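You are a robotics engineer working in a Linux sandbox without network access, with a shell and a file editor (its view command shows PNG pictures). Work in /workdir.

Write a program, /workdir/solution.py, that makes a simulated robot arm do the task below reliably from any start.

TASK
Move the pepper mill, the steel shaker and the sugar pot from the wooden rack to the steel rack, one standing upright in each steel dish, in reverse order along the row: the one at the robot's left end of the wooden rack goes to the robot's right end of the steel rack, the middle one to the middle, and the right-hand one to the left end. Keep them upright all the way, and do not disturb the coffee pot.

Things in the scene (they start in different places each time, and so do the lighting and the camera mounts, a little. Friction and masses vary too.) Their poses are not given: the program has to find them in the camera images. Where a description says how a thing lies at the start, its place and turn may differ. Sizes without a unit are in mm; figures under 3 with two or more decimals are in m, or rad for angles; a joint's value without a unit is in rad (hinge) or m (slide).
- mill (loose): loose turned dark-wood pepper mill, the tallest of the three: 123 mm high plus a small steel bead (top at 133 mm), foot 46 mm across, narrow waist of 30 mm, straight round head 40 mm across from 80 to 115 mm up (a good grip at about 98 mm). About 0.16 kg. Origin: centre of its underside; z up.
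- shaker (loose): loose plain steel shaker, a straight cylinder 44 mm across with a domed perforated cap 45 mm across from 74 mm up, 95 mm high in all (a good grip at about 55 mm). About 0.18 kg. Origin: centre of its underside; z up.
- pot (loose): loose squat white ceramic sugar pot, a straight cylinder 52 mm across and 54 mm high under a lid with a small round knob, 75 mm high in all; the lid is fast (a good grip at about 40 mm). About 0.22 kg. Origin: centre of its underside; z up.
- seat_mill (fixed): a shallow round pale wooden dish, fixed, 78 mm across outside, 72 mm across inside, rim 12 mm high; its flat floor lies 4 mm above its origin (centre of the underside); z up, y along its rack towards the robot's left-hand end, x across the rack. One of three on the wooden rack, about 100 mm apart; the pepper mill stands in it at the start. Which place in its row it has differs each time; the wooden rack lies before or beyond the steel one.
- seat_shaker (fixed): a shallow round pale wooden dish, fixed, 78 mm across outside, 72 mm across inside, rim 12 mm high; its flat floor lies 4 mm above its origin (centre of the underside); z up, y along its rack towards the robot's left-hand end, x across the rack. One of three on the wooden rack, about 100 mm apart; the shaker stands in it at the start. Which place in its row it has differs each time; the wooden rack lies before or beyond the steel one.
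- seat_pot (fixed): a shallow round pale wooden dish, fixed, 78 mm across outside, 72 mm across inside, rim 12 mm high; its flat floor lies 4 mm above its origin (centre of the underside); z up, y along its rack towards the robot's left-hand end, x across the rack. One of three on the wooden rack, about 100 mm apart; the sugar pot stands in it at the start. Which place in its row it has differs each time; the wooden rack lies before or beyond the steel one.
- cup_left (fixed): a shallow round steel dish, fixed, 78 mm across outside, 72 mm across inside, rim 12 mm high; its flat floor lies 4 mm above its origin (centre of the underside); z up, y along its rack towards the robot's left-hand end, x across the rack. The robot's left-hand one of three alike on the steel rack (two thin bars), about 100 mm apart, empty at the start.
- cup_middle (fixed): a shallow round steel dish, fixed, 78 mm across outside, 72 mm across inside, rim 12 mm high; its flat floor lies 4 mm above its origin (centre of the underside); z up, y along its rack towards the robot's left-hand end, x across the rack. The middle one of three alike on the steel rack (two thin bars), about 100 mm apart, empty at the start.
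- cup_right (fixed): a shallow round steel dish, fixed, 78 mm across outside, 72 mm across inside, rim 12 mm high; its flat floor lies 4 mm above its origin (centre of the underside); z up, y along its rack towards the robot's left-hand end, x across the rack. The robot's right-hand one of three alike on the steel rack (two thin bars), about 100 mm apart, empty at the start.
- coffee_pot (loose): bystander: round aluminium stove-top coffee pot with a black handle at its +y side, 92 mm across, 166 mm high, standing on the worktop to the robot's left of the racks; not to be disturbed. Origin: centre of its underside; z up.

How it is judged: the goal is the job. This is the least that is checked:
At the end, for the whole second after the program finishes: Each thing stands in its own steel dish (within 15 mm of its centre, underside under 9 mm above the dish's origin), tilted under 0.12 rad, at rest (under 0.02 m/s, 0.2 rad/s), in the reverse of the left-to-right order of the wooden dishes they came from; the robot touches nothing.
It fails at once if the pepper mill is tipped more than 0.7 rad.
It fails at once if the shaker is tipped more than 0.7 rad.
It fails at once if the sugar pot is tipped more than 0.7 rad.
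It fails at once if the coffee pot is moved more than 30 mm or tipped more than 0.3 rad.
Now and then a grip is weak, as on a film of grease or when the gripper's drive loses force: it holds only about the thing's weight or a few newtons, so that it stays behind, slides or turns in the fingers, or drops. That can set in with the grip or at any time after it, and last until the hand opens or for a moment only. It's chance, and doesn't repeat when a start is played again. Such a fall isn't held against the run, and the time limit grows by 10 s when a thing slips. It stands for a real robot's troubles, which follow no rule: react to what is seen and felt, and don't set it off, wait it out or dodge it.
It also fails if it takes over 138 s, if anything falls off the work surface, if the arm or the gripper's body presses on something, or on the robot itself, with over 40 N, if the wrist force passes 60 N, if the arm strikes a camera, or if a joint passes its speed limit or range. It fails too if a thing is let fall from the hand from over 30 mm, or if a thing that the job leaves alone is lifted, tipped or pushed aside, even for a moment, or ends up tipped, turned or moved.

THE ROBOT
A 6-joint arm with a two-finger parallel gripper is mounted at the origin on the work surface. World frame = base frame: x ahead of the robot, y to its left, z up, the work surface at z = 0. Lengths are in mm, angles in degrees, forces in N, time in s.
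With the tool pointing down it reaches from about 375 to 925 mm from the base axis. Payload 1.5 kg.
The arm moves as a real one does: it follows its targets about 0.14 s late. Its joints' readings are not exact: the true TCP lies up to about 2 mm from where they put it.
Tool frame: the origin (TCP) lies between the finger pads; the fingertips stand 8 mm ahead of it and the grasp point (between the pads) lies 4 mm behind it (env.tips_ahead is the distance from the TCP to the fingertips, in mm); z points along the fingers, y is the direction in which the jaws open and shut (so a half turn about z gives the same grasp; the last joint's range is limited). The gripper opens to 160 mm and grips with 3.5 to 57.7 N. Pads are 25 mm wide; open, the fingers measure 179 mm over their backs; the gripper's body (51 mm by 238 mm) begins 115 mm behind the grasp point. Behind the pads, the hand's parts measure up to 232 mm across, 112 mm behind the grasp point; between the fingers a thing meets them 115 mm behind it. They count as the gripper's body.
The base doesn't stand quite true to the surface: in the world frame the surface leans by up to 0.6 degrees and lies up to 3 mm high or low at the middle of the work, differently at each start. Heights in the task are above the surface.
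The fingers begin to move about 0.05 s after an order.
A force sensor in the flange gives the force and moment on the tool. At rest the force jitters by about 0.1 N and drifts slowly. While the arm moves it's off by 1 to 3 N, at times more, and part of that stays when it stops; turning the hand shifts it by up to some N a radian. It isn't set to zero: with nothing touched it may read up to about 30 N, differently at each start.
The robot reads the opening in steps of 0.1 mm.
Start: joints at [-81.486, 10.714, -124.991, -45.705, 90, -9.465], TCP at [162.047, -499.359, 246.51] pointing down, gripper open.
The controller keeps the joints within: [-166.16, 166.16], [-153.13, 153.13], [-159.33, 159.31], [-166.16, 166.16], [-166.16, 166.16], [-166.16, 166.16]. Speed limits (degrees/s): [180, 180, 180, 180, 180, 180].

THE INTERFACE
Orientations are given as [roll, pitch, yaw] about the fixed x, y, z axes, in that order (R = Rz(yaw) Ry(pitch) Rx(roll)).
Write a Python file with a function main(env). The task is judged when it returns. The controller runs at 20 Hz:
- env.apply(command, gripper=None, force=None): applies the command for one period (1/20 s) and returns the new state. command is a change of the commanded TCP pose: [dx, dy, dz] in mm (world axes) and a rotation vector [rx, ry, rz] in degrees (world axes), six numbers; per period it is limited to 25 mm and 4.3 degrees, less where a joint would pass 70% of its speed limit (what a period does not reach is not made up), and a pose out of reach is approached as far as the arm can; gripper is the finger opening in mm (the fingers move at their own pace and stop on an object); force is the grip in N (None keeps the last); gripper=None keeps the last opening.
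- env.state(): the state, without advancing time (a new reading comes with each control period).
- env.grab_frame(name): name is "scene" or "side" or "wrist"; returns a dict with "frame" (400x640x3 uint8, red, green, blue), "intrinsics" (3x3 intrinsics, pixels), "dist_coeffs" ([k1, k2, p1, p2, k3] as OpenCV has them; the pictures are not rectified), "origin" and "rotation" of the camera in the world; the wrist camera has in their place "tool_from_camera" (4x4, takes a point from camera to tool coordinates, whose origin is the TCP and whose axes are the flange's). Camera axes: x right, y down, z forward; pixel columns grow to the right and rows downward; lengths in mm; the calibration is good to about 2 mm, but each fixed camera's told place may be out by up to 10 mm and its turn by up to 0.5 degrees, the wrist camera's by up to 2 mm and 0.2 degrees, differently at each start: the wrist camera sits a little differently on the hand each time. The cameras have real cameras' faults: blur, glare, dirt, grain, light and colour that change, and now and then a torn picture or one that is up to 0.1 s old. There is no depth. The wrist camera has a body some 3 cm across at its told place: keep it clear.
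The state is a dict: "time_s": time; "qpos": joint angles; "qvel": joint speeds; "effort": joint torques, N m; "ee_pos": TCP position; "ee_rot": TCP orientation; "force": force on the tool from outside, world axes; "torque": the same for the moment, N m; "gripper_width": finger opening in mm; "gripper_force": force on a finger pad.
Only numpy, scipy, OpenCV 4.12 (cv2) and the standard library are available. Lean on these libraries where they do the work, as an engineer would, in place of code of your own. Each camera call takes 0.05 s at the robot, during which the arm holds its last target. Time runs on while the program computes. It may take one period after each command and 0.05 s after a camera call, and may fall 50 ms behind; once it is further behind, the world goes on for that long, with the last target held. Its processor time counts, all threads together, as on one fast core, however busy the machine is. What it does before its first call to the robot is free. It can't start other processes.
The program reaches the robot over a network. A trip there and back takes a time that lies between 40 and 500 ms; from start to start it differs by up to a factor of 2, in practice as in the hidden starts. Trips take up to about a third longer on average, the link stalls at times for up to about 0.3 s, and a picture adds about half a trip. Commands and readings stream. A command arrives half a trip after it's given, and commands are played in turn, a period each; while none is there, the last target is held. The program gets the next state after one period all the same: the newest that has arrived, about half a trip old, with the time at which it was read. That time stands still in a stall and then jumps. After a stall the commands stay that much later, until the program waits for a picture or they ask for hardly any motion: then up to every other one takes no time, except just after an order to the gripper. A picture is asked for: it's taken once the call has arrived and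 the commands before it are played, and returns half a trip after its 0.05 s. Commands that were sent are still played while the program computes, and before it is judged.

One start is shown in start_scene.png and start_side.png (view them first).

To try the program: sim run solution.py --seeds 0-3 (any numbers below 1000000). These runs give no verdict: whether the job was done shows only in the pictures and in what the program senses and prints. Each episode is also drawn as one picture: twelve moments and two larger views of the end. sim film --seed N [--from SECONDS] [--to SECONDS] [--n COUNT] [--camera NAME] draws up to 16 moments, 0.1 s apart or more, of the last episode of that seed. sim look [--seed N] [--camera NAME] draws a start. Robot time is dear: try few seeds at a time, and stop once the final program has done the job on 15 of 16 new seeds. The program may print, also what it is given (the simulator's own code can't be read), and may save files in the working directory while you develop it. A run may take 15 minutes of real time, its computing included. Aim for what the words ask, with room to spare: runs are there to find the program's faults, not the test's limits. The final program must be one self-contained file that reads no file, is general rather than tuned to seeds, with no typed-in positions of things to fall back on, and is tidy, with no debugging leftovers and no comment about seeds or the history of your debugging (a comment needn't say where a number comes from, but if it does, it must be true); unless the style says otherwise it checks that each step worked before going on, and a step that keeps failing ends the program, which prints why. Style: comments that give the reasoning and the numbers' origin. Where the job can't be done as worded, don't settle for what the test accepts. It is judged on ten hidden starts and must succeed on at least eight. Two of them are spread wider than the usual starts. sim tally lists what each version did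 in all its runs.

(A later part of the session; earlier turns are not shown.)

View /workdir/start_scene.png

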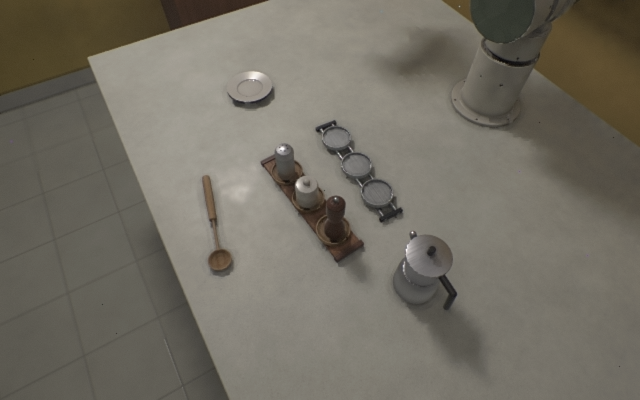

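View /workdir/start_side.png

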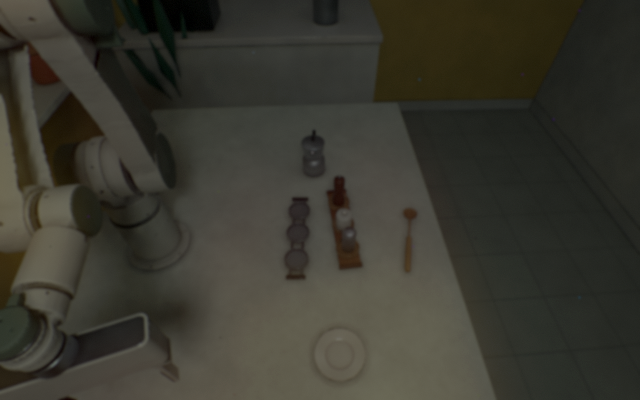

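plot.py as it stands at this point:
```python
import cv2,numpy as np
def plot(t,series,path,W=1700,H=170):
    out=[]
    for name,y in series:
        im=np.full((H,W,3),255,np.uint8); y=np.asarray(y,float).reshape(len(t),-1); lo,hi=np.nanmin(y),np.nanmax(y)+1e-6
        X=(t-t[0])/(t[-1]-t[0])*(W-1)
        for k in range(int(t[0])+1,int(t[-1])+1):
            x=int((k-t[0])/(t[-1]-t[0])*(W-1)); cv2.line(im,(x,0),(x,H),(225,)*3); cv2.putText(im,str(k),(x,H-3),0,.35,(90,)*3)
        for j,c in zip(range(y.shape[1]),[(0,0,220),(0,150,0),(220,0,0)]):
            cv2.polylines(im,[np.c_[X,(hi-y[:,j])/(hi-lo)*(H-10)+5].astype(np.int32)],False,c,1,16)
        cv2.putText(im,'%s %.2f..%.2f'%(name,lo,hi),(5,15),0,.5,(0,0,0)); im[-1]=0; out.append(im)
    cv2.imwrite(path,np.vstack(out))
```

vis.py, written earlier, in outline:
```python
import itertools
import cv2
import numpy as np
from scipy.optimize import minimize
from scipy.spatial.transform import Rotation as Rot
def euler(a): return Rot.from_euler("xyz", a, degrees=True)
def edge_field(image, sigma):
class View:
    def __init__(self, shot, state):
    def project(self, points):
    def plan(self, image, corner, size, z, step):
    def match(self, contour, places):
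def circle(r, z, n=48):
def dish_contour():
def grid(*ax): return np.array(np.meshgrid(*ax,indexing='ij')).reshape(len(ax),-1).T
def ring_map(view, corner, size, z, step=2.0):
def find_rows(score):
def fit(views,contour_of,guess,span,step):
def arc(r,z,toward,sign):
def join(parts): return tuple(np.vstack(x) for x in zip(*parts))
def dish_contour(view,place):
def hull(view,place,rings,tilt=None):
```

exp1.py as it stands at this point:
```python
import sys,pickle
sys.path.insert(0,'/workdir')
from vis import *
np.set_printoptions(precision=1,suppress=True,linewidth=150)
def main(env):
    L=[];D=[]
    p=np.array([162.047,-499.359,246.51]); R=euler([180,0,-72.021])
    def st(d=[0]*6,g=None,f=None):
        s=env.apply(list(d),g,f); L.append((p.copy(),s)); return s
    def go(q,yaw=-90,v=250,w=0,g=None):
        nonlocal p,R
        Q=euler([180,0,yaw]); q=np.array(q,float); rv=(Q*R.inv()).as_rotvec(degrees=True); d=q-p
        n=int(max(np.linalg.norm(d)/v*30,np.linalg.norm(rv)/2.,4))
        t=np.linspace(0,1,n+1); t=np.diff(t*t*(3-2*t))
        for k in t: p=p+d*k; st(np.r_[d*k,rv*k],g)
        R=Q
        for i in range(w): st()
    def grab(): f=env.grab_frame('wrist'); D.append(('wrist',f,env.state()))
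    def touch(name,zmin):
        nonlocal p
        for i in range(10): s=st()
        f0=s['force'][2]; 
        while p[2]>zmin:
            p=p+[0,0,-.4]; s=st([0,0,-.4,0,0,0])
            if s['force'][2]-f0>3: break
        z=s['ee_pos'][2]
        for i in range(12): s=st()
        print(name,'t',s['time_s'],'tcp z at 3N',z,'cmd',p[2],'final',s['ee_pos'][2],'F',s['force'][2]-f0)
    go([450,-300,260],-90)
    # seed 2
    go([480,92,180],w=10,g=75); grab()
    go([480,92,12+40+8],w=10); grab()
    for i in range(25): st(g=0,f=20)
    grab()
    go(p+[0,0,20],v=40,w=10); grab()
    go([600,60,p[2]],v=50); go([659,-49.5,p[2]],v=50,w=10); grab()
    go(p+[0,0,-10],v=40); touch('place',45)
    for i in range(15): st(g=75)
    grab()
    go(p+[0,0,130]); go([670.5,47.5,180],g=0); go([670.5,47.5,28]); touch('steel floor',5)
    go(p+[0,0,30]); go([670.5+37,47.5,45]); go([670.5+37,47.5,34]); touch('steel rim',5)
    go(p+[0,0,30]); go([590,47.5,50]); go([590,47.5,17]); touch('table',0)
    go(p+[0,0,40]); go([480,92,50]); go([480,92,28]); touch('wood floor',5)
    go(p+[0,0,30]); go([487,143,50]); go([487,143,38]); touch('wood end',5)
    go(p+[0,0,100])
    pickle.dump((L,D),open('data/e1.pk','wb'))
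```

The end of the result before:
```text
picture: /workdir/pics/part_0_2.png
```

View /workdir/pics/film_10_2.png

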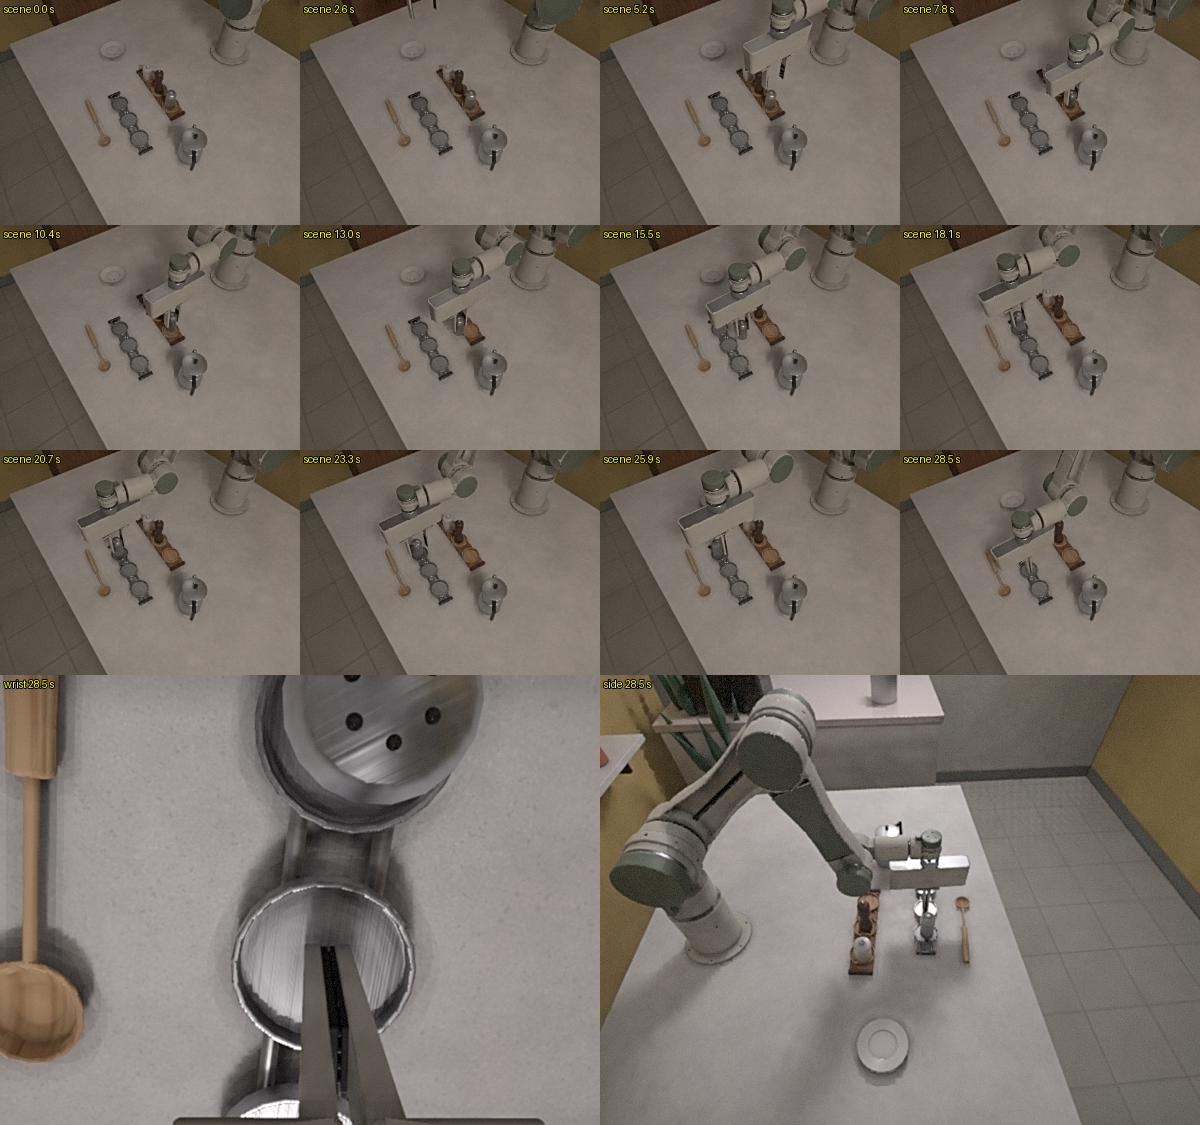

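```bash
cd /workdir; python3 - <<'E'
s=open('exp1.py').read()
s=s.replace("p=p+[0,0,-.4]; s=st([0,0,-.4,0,0,0])","p=p+[0,0,-dz]; s=st([0,0,-dz,0,0,0])").replace("def touch(name,zmin):","def touch(name,zmin,dz=.15):").replace("touch('place',45)","touch('place',45,.3)")
s=s.replace("        for i in range(12): s=st()\n","        c=p[2]\n        if dz<.2: p=p+[0,0,3]; st([0,0,3,0,0,0])\n        for i in range(12): s=st()\n        pickle.dump((L,D),open('data/e1.pk','wb'))\n").replace("'cmd',p[2]","'cmd',c").replace(">3: break",">2: break")
s=s.replace("[670.5+37,47.5,34]","[670.5+37,47.5,36]").replace("[480,92,28]","[480,92,30]").replace("[590,47.5,17]","[590,47.5,15]")
open('exp1.py','w').write(s)
E
sim run exp1.py --seeds 2
python3 -c "
import pickle;from plot import *
L,D=pickle.load(open('data/e1.pk','rb'))
L=[l for l in L if 6<l[1]['time_s']<27]
g=lambda k:np.array([l[1][k] for l in L]);t=g('time_s')
plot(t,[('z',np.clip(np.c_[g('ee_pos')[:,2],[l[0][2] for l in L]],0,90)),('xy',g('ee_pos')[:,:2]-[500,0]),('fxy',g('force')[:,:2]),('fz',np.clip(g('force')[:,2],-20,-4)),('fz',g('force')[:,2]),('tq',g('torque')),('w',np.clip(g('gripper_width'),43,46)),('gf',g('gripper_force'))],'m0.png')
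cv2.imwrite('m1.png',np.vstack([np.hstack([d[1]['frame'][...,::-1] for d in D[i:i+3]]) for i in (0,3)]))
"
```

View /workdir/m0.png

View /workdir/m1.png

```text
seed 2: ran (53.5 s)
  peaks (forces smoothed over 0.04 s; joint_speed as a share of its limit): {'wrist_N': 23.14, 'joint_speed': 0.31}
  printed:
    place t 22.95 tcp z at 3N 59.27062036485939 cmd 56.50000000000017 final 59.21880644019757 F 13.53736573665807
    steel floor t 30.5083 tcp z at 3N 20.851897893758146 cmd 19.30000000000008 final 21.763261432658194 F 1.1133237140393604
    steel rim t 35.2583 tcp z at 3N 28.5230436323639 cmd 27.000000000000085 final 29.354296670928132 F 1.116441962127099
    table t 37.6083 tcp z at 3N 16.039920563023152 cmd 14.700000000000003 final 17.878719762717346 F 2.9756692800245412
    wood floor t 43.3583 tcp z at 3N 21.031743556768266 cmd 19.500000000000103 final 22.231511028291436 F 1.02003232282454
    wood end t 51.2583 tcp z at 3N 21.367546131341356 cmd 19.850000000000172 final 22.549111197393717 F 0.9003407440762805
seed 2 drawn, picture: /workdir/pics/film_11_2.png
1 run
```

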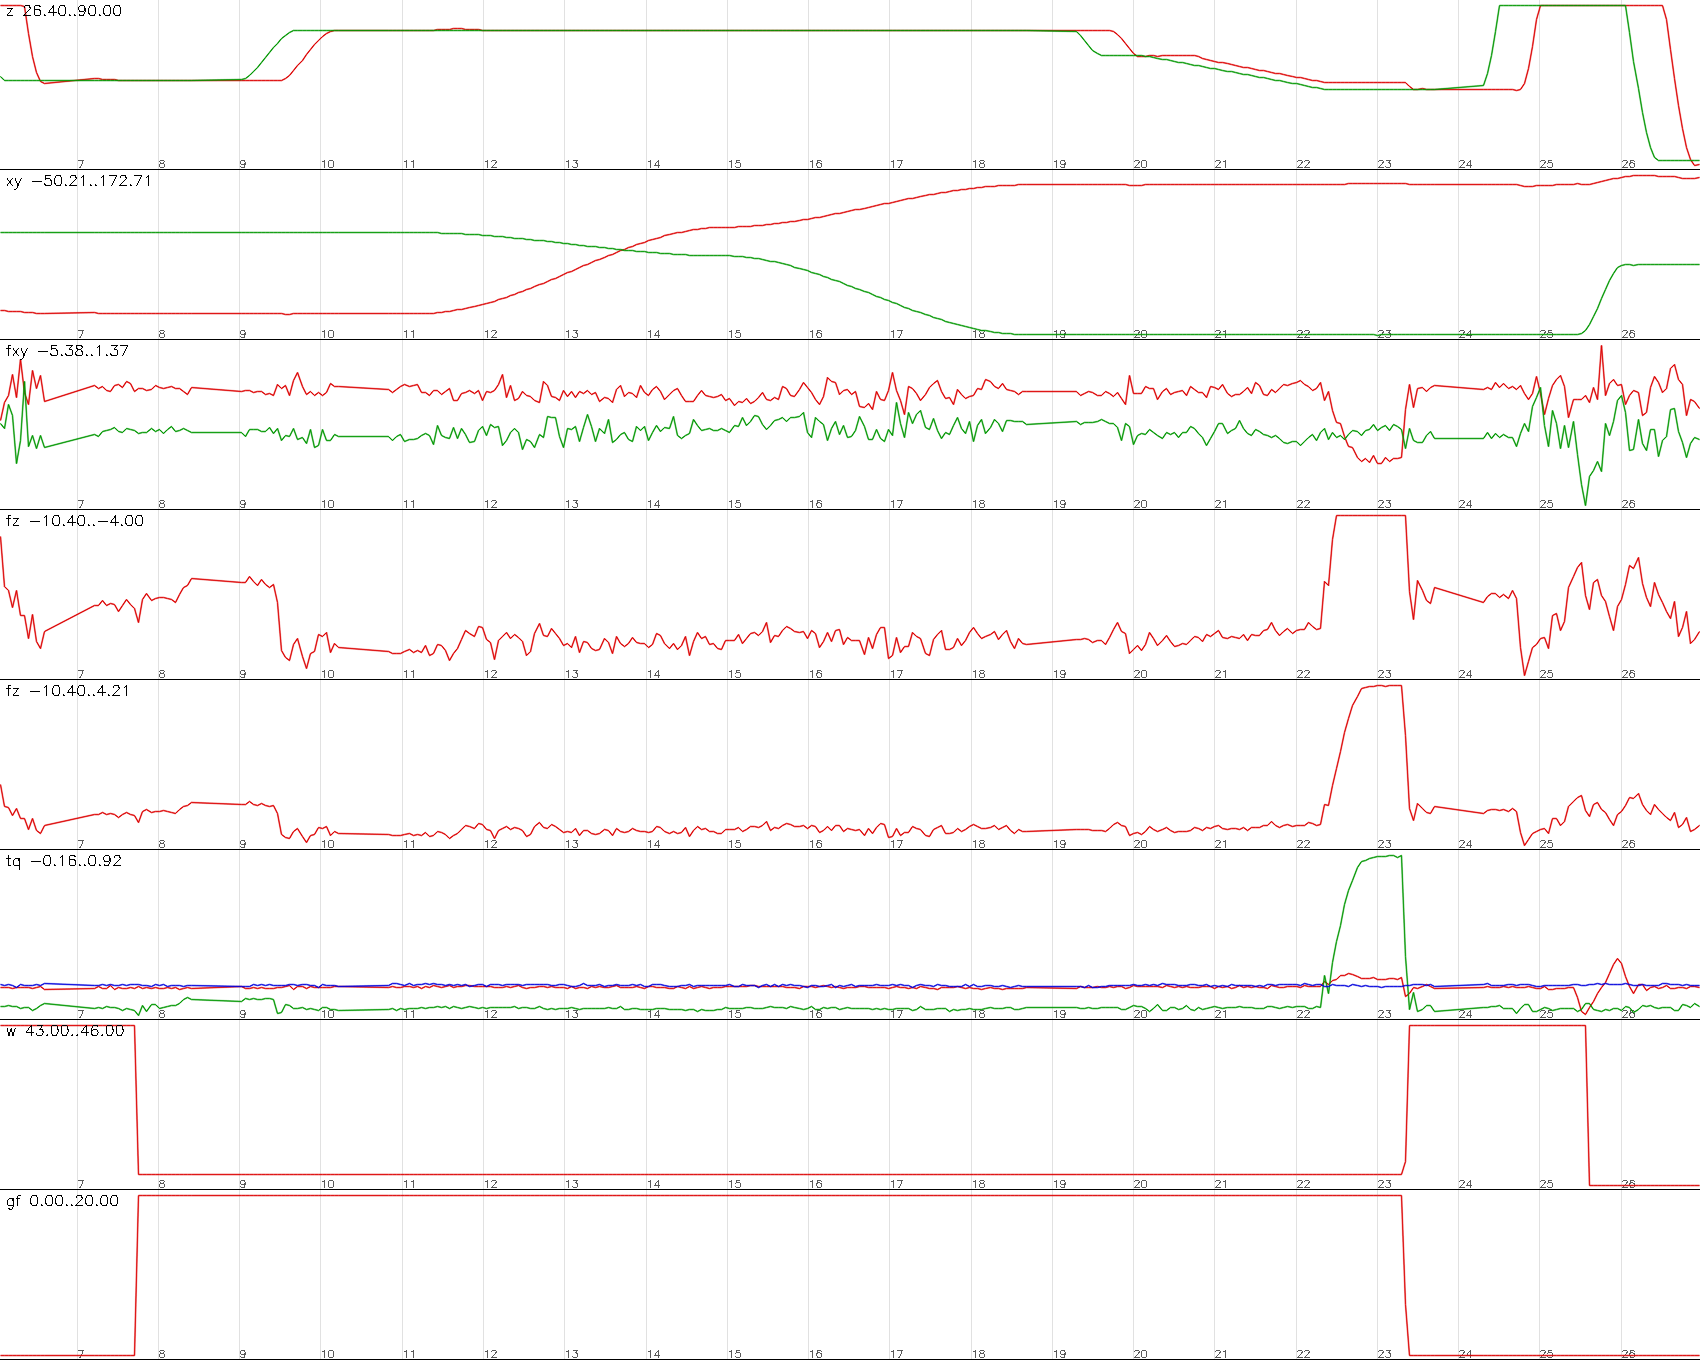

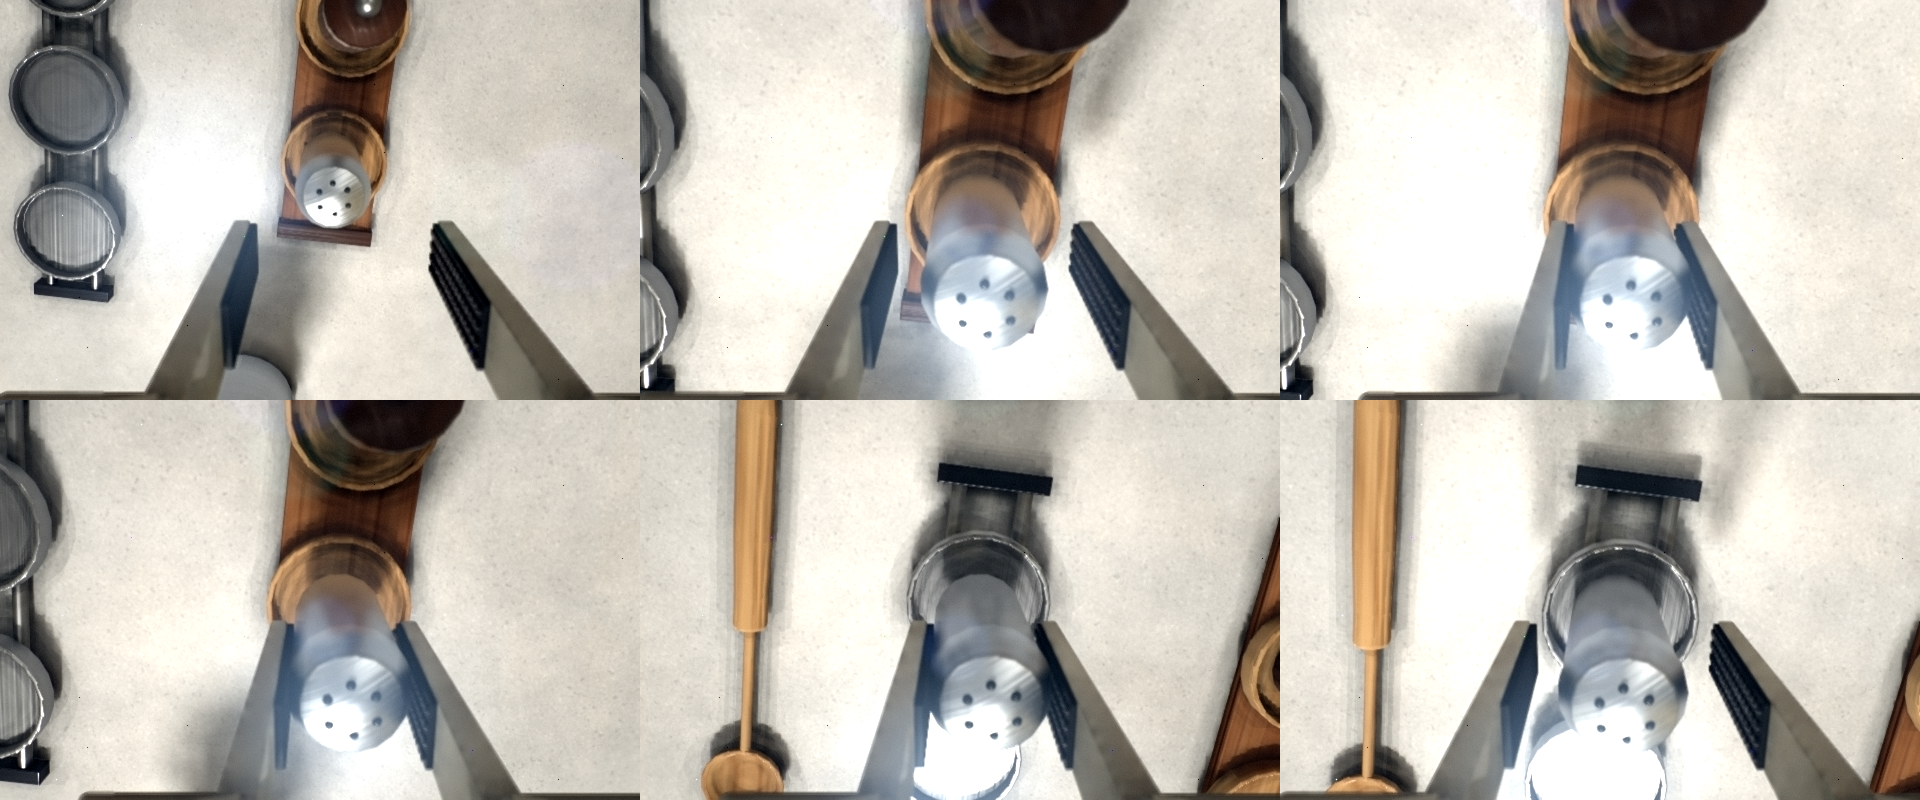

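```bash
cd /workdir; mkdir -p sc; cat > probe2.py <<'E'
import pickle,glob
def main(env):
    D=[(n,env.grab_frame(n),env.state()) for n in ('scene','side')]
    k=int(abs(D[0][1]['origin'][0])*1000); print(k)
    pickle.dump(D,open('sc/%d.pkl'%k,'wb'))
E
sim run probe2.py --seeds 10-33 | grep -v -e peaks -e printed -e drawn | paste - - | tr -s ' '
cat > t4.py <<'E'
from vis import *
import pickle,glob
F=[f'data/s{s}.pkl' for s in range(9)]+sorted(glob.glob('sc/*.pkl'))
ims=[]
for f in F:
    D=pickle.load(open(f,'rb')); ims.append(D[0][1]['frame'][50:370,130:550,::-1])
cv2.imwrite('m0.png',np.vstack([np.hstack(ims[i:i+4]) for i in range(9,33,4)]))
D=pickle.load(open('data/s3.pkl','rb'));E=pickle.load(open('data/s0.pkl','rb'))
cv2.imwrite('m1.png',cv2.resize(np.hstack([D[0][1]['frame'][220:350,330:460,::-1],E[0][1]['frame'][220:350,380:510,::-1]]),None,fx=5,fy=5,interpolation=cv2.INTER_CUBIC))
E
python3 t4.py
```

View /workdir/m0.png

View /workdir/m1.png

```text
seed 10: ran (2.33 s)	 851720
seed 11: ran (2.48 s)	 834137
seed 12: ran (2.31 s)	 843700
seed 13: ran (2.42 s)	 870101
seed 14: ran (2.13 s)	 857192
seed 15: ran (2.35 s)	 842441
seed 16: ran (2.36 s)	 869884
seed 17: ran (2.16 s)	 856383
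seed 18: ran (2.08 s)	 849498
seed 19: ran (2.53 s)	 866661
seed 20: ran (2.44 s)	 849590
seed 21: ran (2.21 s)	 850330
seed 22: ran (2.66 s)	 856658
seed 23: ran (2.31 s)	 844514
seed 24: ran (2.38 s)	 852081
seed 25: ran (2.5 s)	 855111
seed 26: ran (2.47 s)	 854988
seed 27: ran (2.24 s)	 858182
seed 28: ran (2.18 s)	 836173
seed 29: ran (2.67 s)	 874749
seed 30: ran (2.51 s)	 838543
seed 31: ran (2.13 s)	 841748
seed 32: ran (2.26 s)	 867691
seed 33: ran (2.61 s)	 864801
24 run
```

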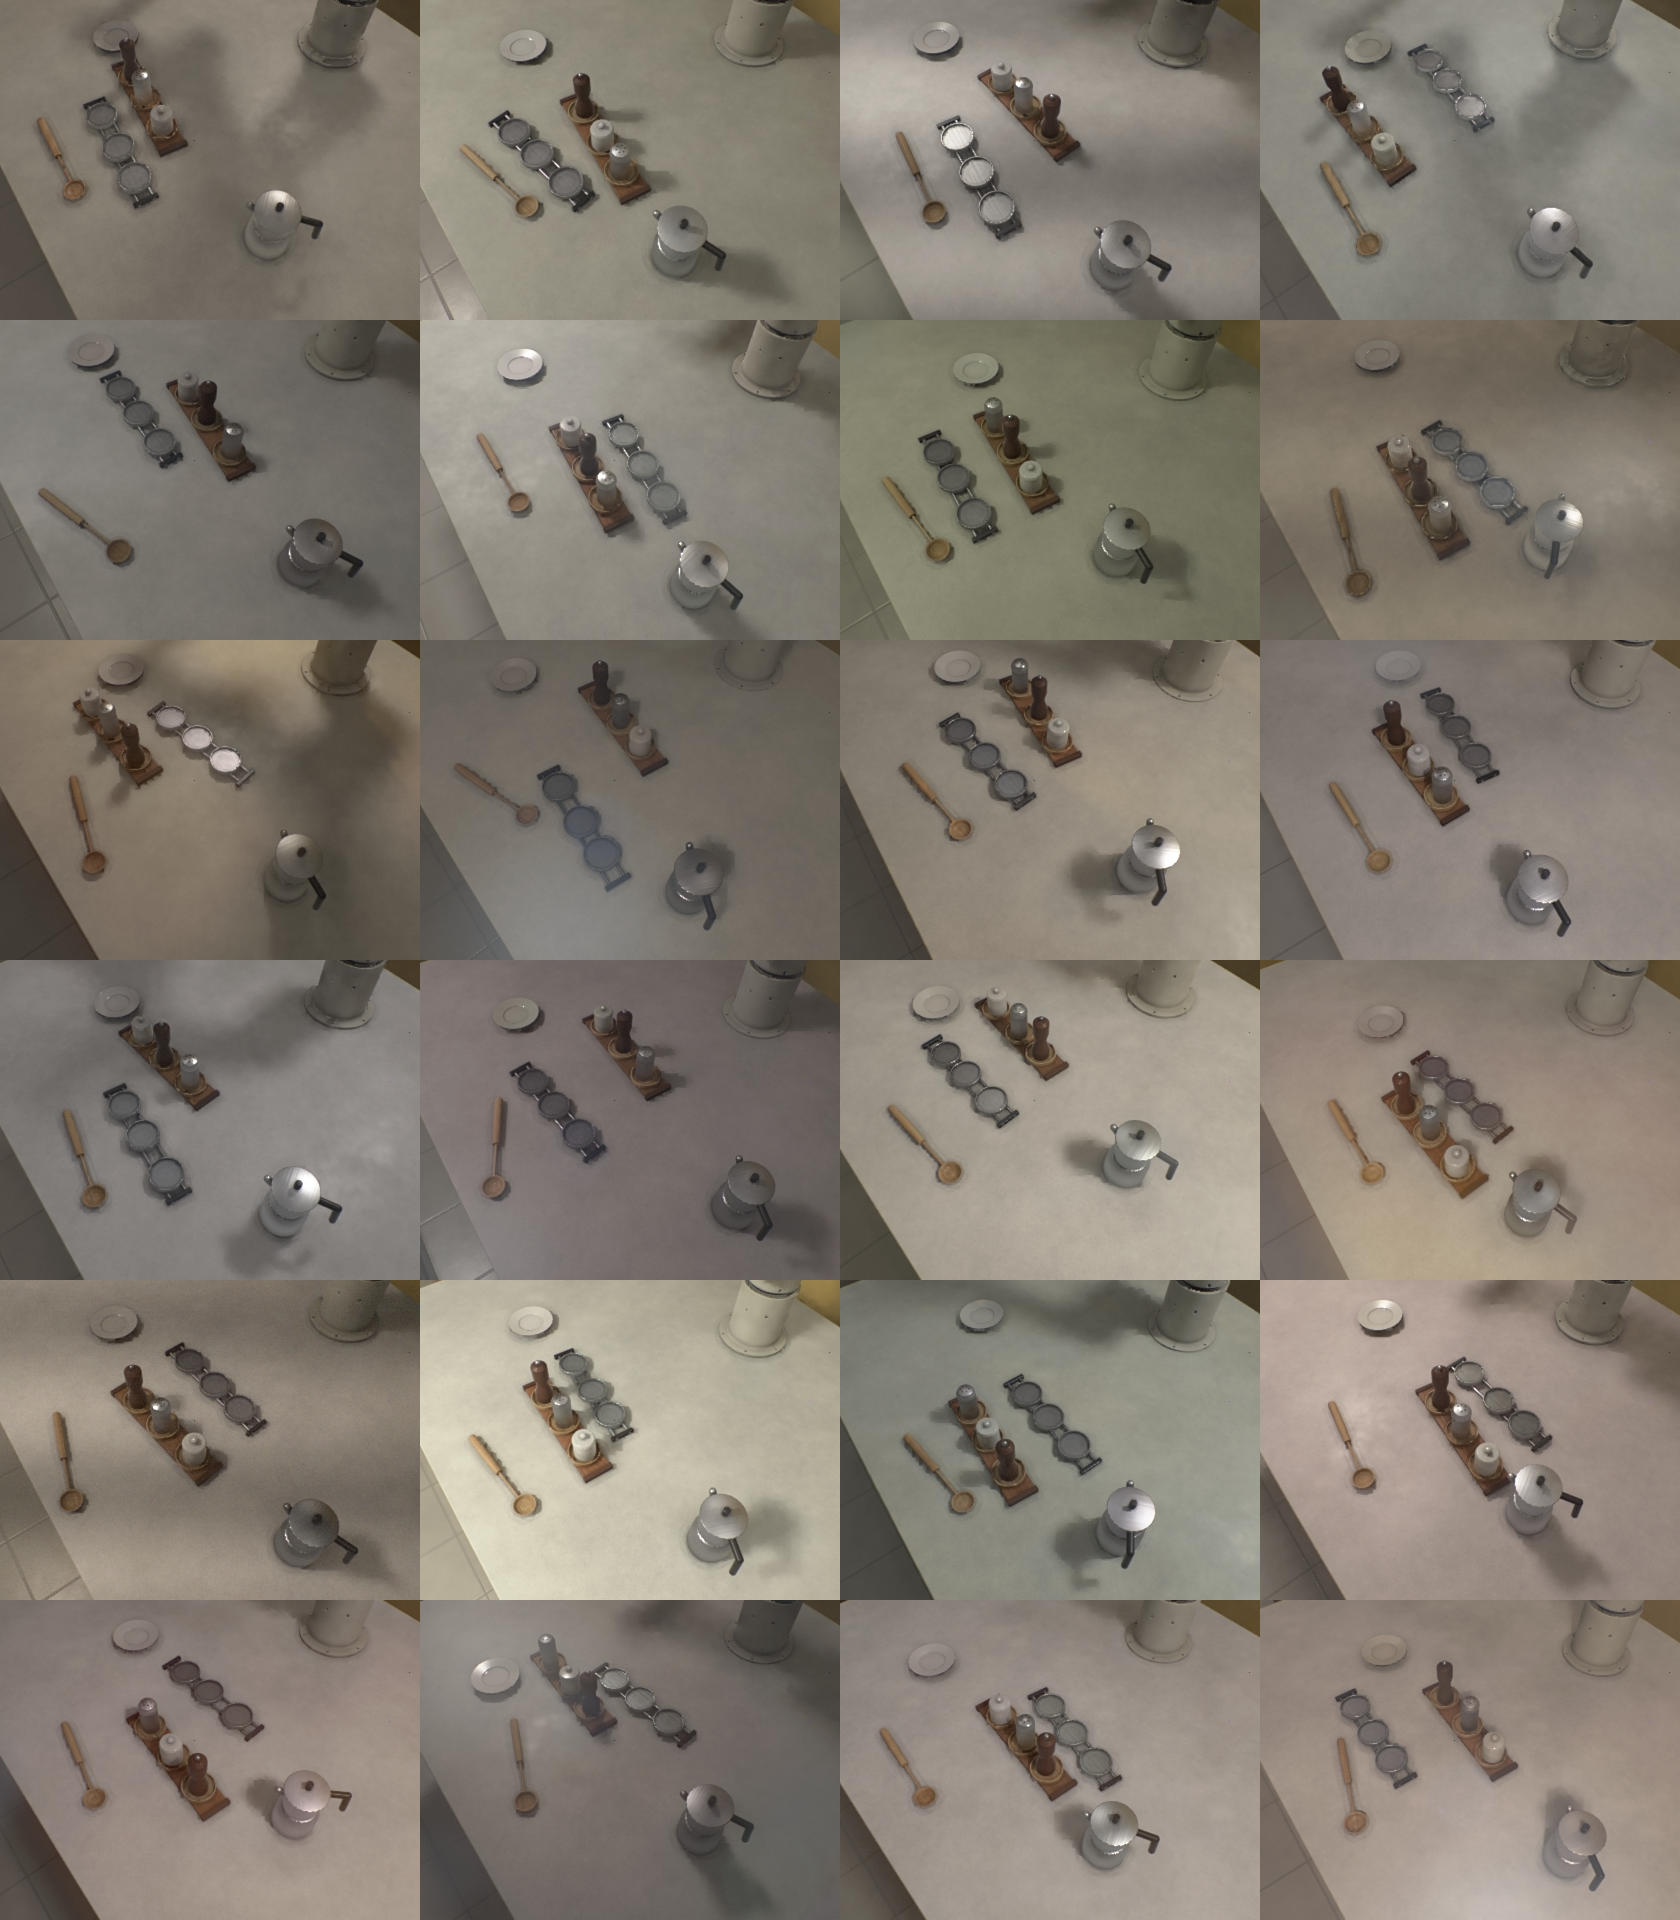

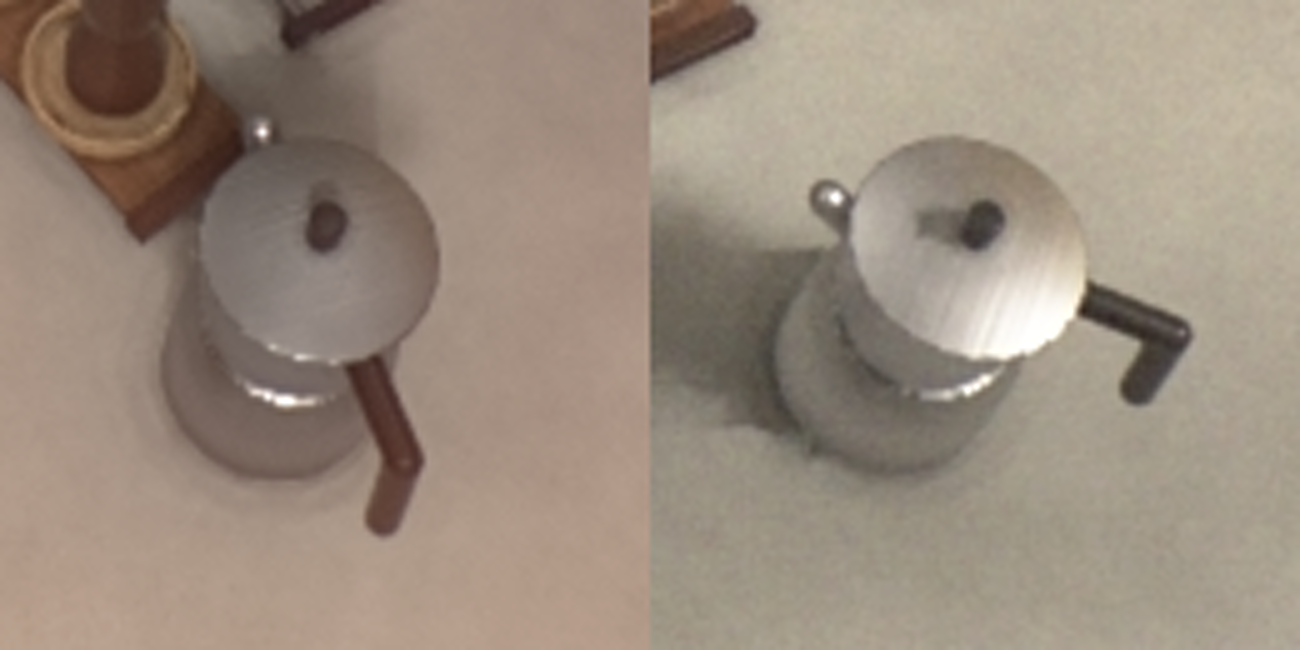

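```bash
cd /workdir; cat > t5.py <<'E'
from vis import *
import vis
import pickle,glob
np.set_printoptions(precision=0,suppress=True,linewidth=170)
F=[f'data/s{s}.pkl' for s in range(9)]+sorted(glob.glob('sc/*.pkl'))
acc=0
for f in F:
    v=View(*pickle.load(open(f,'rb'))[0][1:])
    d=(v.eye[:2]-[550,300]); d/=np.hypot(*d)
    c=join([circle(44,138),arc(46,2,d,1),circle(7,158,12)])
    P=grid(np.arange(350,800,2.),np.arange(100,520,2.),[0]); s=v.match(c,P); p=P[s.argmax()]
    s2=s[np.linalg.norm(P-p,axis=1)>30].max()
    Q=p+grid(np.arange(-10,10.),np.arange(-10,10.),[0]); b=Q[v.match(arc(46,2,d,1),Q).argmax()]
    acc+=np.array([v.match(circle(r,0),b+grid([0],[0],np.arange(120,160.))) for r in np.arange(38,50,.5)])
    rows=find_rows(ring_map(v,CORNER,SIZE,20)[0])
    print(f[-10:],p[:2],'%.2f %.2f'%(s.max(),s2),*['%.2f %s'%(a,r.ravel()) for a,r in rows[:2]],'%.2f'%rows[2][0])
i,j=np.unravel_index(acc.argmax(),acc.shape);print(38+i/2,120+j)
E
python3 t5.py
```

```text
Traceback (most recent call last):
  File "/workdir/t5.py", line 11, in <module>
    P=grid(np.arange(350,800,2.),np.arange(100,520,2.),[0]); s=v.match(c,P); p=P[s.argmax()]
                                                               ~~~~~~~^^^^^
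  File "/workdir/vis.py", line 45, in match
    f = cv2.remap(self.field, uv, None, cv2.INTER_LINEAR)
cv2.error: OpenCV(4.12.0) /io/opencv/modules/imgproc/src/imgwarp.cpp:1713: error: (-215:Assertion failed) dst.cols < SHRT_MAX && dst.rows < SHRT_MAX && src.cols < SHRT_MAX && src.rows < SHRT_MAX in function 'remap'
```

```bash
cd /workdir; sed -i 's/np.arange(350,800,2.),np.arange(100,520,2.)/np.arange(350,800,3.),np.arange(100,520,3.)/' t5.py; python3 t5.py
```

```text
ata/s0.pkl [500. 385.] 0.63 0.31 2.44 [616. 200. 622. 108. 628.   0.] 1.39 [472. 170. 456.  70. 446. -32.] 0.82
ata/s1.pkl [530. 346.] 0.59 0.26 1.89 [512. 136. 508.  26. 506. -76.] 1.46 [ 638.   78.  652.  -20.  676. -124.] 0.71
ata/s2.pkl [560. 319.] 0.52 0.22 1.96 [688. 166. 676.  64. 660. -34.] 1.25 [484. 108. 468.   4. 466. -90.] 0.78
ata/s3.pkl [605. 328.] 0.59 0.28 2.00 [470. 158. 460.  64. 446. -48.] 1.49 [582. 184. 578.  82. 586.  -6.] 0.75
ata/s4.pkl [467. 379.] 0.51 0.25 1.93 [ 710.   14.  696.  -76.  688. -186.] 1.13 [ 498.  -10.  490. -100.  474. -232.] 0.57
ata/s5.pkl [521. 340.] 0.62 0.23 2.42 [512. 140. 500.  56. 486. -58.] 1.31 [ 714.   52.  700.  -56.  702. -148.] 0.84
ata/s6.pkl [536. 328.] 0.52 0.23 1.66 [660. 138. 662.  44. 656. -66.] 1.04 [ 554.   84.  558.  -26.  552. -148.] 0.46
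ata/s7.pkl [491. 370.] 0.54 0.36 2.06 [424. 190. 434. 102. 444.  -8.] 1.65 [570. 210. 556. 104. 552.  18.] 0.87
ata/s8.pkl [554. 322.] 0.67 0.30 2.58 [650. 168. 646.  70. 640. -32.] 1.19 [412. 316. 434. 188. 448.  94.] 0.97
834137.pkl [542. 340.] 0.42 0.25 1.64 [ 706.   66.  692.  -26.  682. -132.] 0.98 [ 582.  -20.  560. -122.  548. -254.] 0.66
836173.pkl [590. 358.] 0.61 0.29 2.21 [676. 100. 692.  -2. 702. -90.] 1.41 [562. 150. 548.  30. 534. -44.] 0.85
838543.pkl [581. 385.] 0.56 0.31 2.48 [698. 148. 686.  48. 672. -60.] 1.26 [ 488.   58.  488.  -42.  500. -134.] 0.78
841748.pkl [560. 379.] 0.58 0.19 1.51 [ 436.    0.  426. -102.  418. -192.] 1.25 [ 682.   -4.  674. -118.  674. -224.] 0.75
842441.pkl [521. 385.] 0.61 0.24 1.97 [ 590.  -20.  586. -122.  582. -216.] 1.47 [474.  98. 460. -10. 454. -92.] 0.58
843700.pkl [584. 373.] 0.55 0.29 1.92 [512. 180. 500.  80. 488. -22.] 1.18 [628. 110. 626.  12. 614. -72.] 0.53
844514.pkl [515. 328.] 0.58 0.27 2.24 [ 708.   76.  704.  -30.  692. -122.] 1.28 [ 556.   92.  544.  -18.  534. -142.] 0.80
849498.pkl [518. 343.] 0.37 0.24 1.65 [520. 186. 518.  92. 520.   2.] 1.28 [668. 176. 652.  76. 644. -38.] 0.68
849590.pkl [551. 364.] 0.51 0.29 2.66 [ 468.   58.  478.  -40.  494. -138.] 1.12 [ 636.  -86.  638. -196.  628. -288.] 0.80
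850330.pkl [599. 373.] 0.50 0.25 1.53 [682. 202. 672. 114. 662.   8.] 1.21 [ 414.   14.  424.  -60.  420. -172.] 0.62
851720.pkl [509. 376.] 0.62 0.26 2.23 [ 624.   52.  634.  -52.  644. -156.] 1.37 [ 452.  -92.  444. -206.  452. -294.] 0.76
852081.pkl [593. 370.] 0.58 0.27 2.03 [ 480.   20.  462.  -82.  450. -176.] 1.42 [ 608.   70.  610.  -40.  614. -144.] 0.81
854988.pkl [572. 367.] 0.40 0.28 2.07 [706. 162. 694.  52. 686. -44.] 1.23 [ 522.    2.  530. -112.  542. -192.] 0.68
855111.pkl [479. 397.] 0.63 0.25 1.90 [ 652.   70.  658.  -32.  666. -126.] 1.40 [ 416.   16.  414.  -94.  406. -190.] 0.72
856383.pkl [488. 322.] 0.57 0.21 2.07 [ 614.    4.  618.  -98.  622. -186.] 1.37 [ 436.  -32.  432. -118.  436. -238.] 0.83
856658.pkl [581. 355.] 0.46 0.36 1.83 [500. 118. 512.  22. 520. -76.] 1.62 [626. 178. 634.  84. 642. -22.] 0.61
857192.pkl [563. 415.] 0.56 0.30 1.98 [460. 100. 466.   8. 474. -92.] 1.52 [616. 126. 634.  34. 644. -60.] 0.70
858182.pkl [548. 394.] 0.60 0.27 1.71 [ 536.   20.  530.  -68.  520. -174.] 1.38 [ 638.   60.  636.  -30.  648. -146.] 0.68
864801.pkl [566. 364.] 0.54 0.34 2.32 [514. 146. 514.  46. 514. -44.] 1.24 [680. 116. 676.   6. 664. -92.] 0.93
866661.pkl [554. 325.] 0.66 0.32 2.02 [410. 164. 412.  72. 414. -40.] 1.48 [566. 222. 546. 100. 530. -12.] 0.98
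867691.pkl [506. 337.] 0.59 0.27 1.95 [ 420.   58.  426.  -48.  428. -140.] 1.32 [626. 140. 618.  26. 618. -52.] 0.88
869884.pkl [557. 337.] 0.53 0.28 2.00 [ 426.   88.  436.  -10.  446. -102.] 0.75 [ 514. -136.  544. -256.  570. -352.] 0.65
870101.pkl [584. 355.] 0.67 0.25 2.10 [454. 198. 440. 100. 424.   2.] 1.28 [554. 138. 554.  44. 546. -66.] 0.74
874749.pkl [533. 388.] 0.59 0.24 1.95 [ 700.  -24.  696. -118.  688. -220.] 1.26 [ 502.   92.  488.   -6.  482. -120.] 0.60
42.5 139
```

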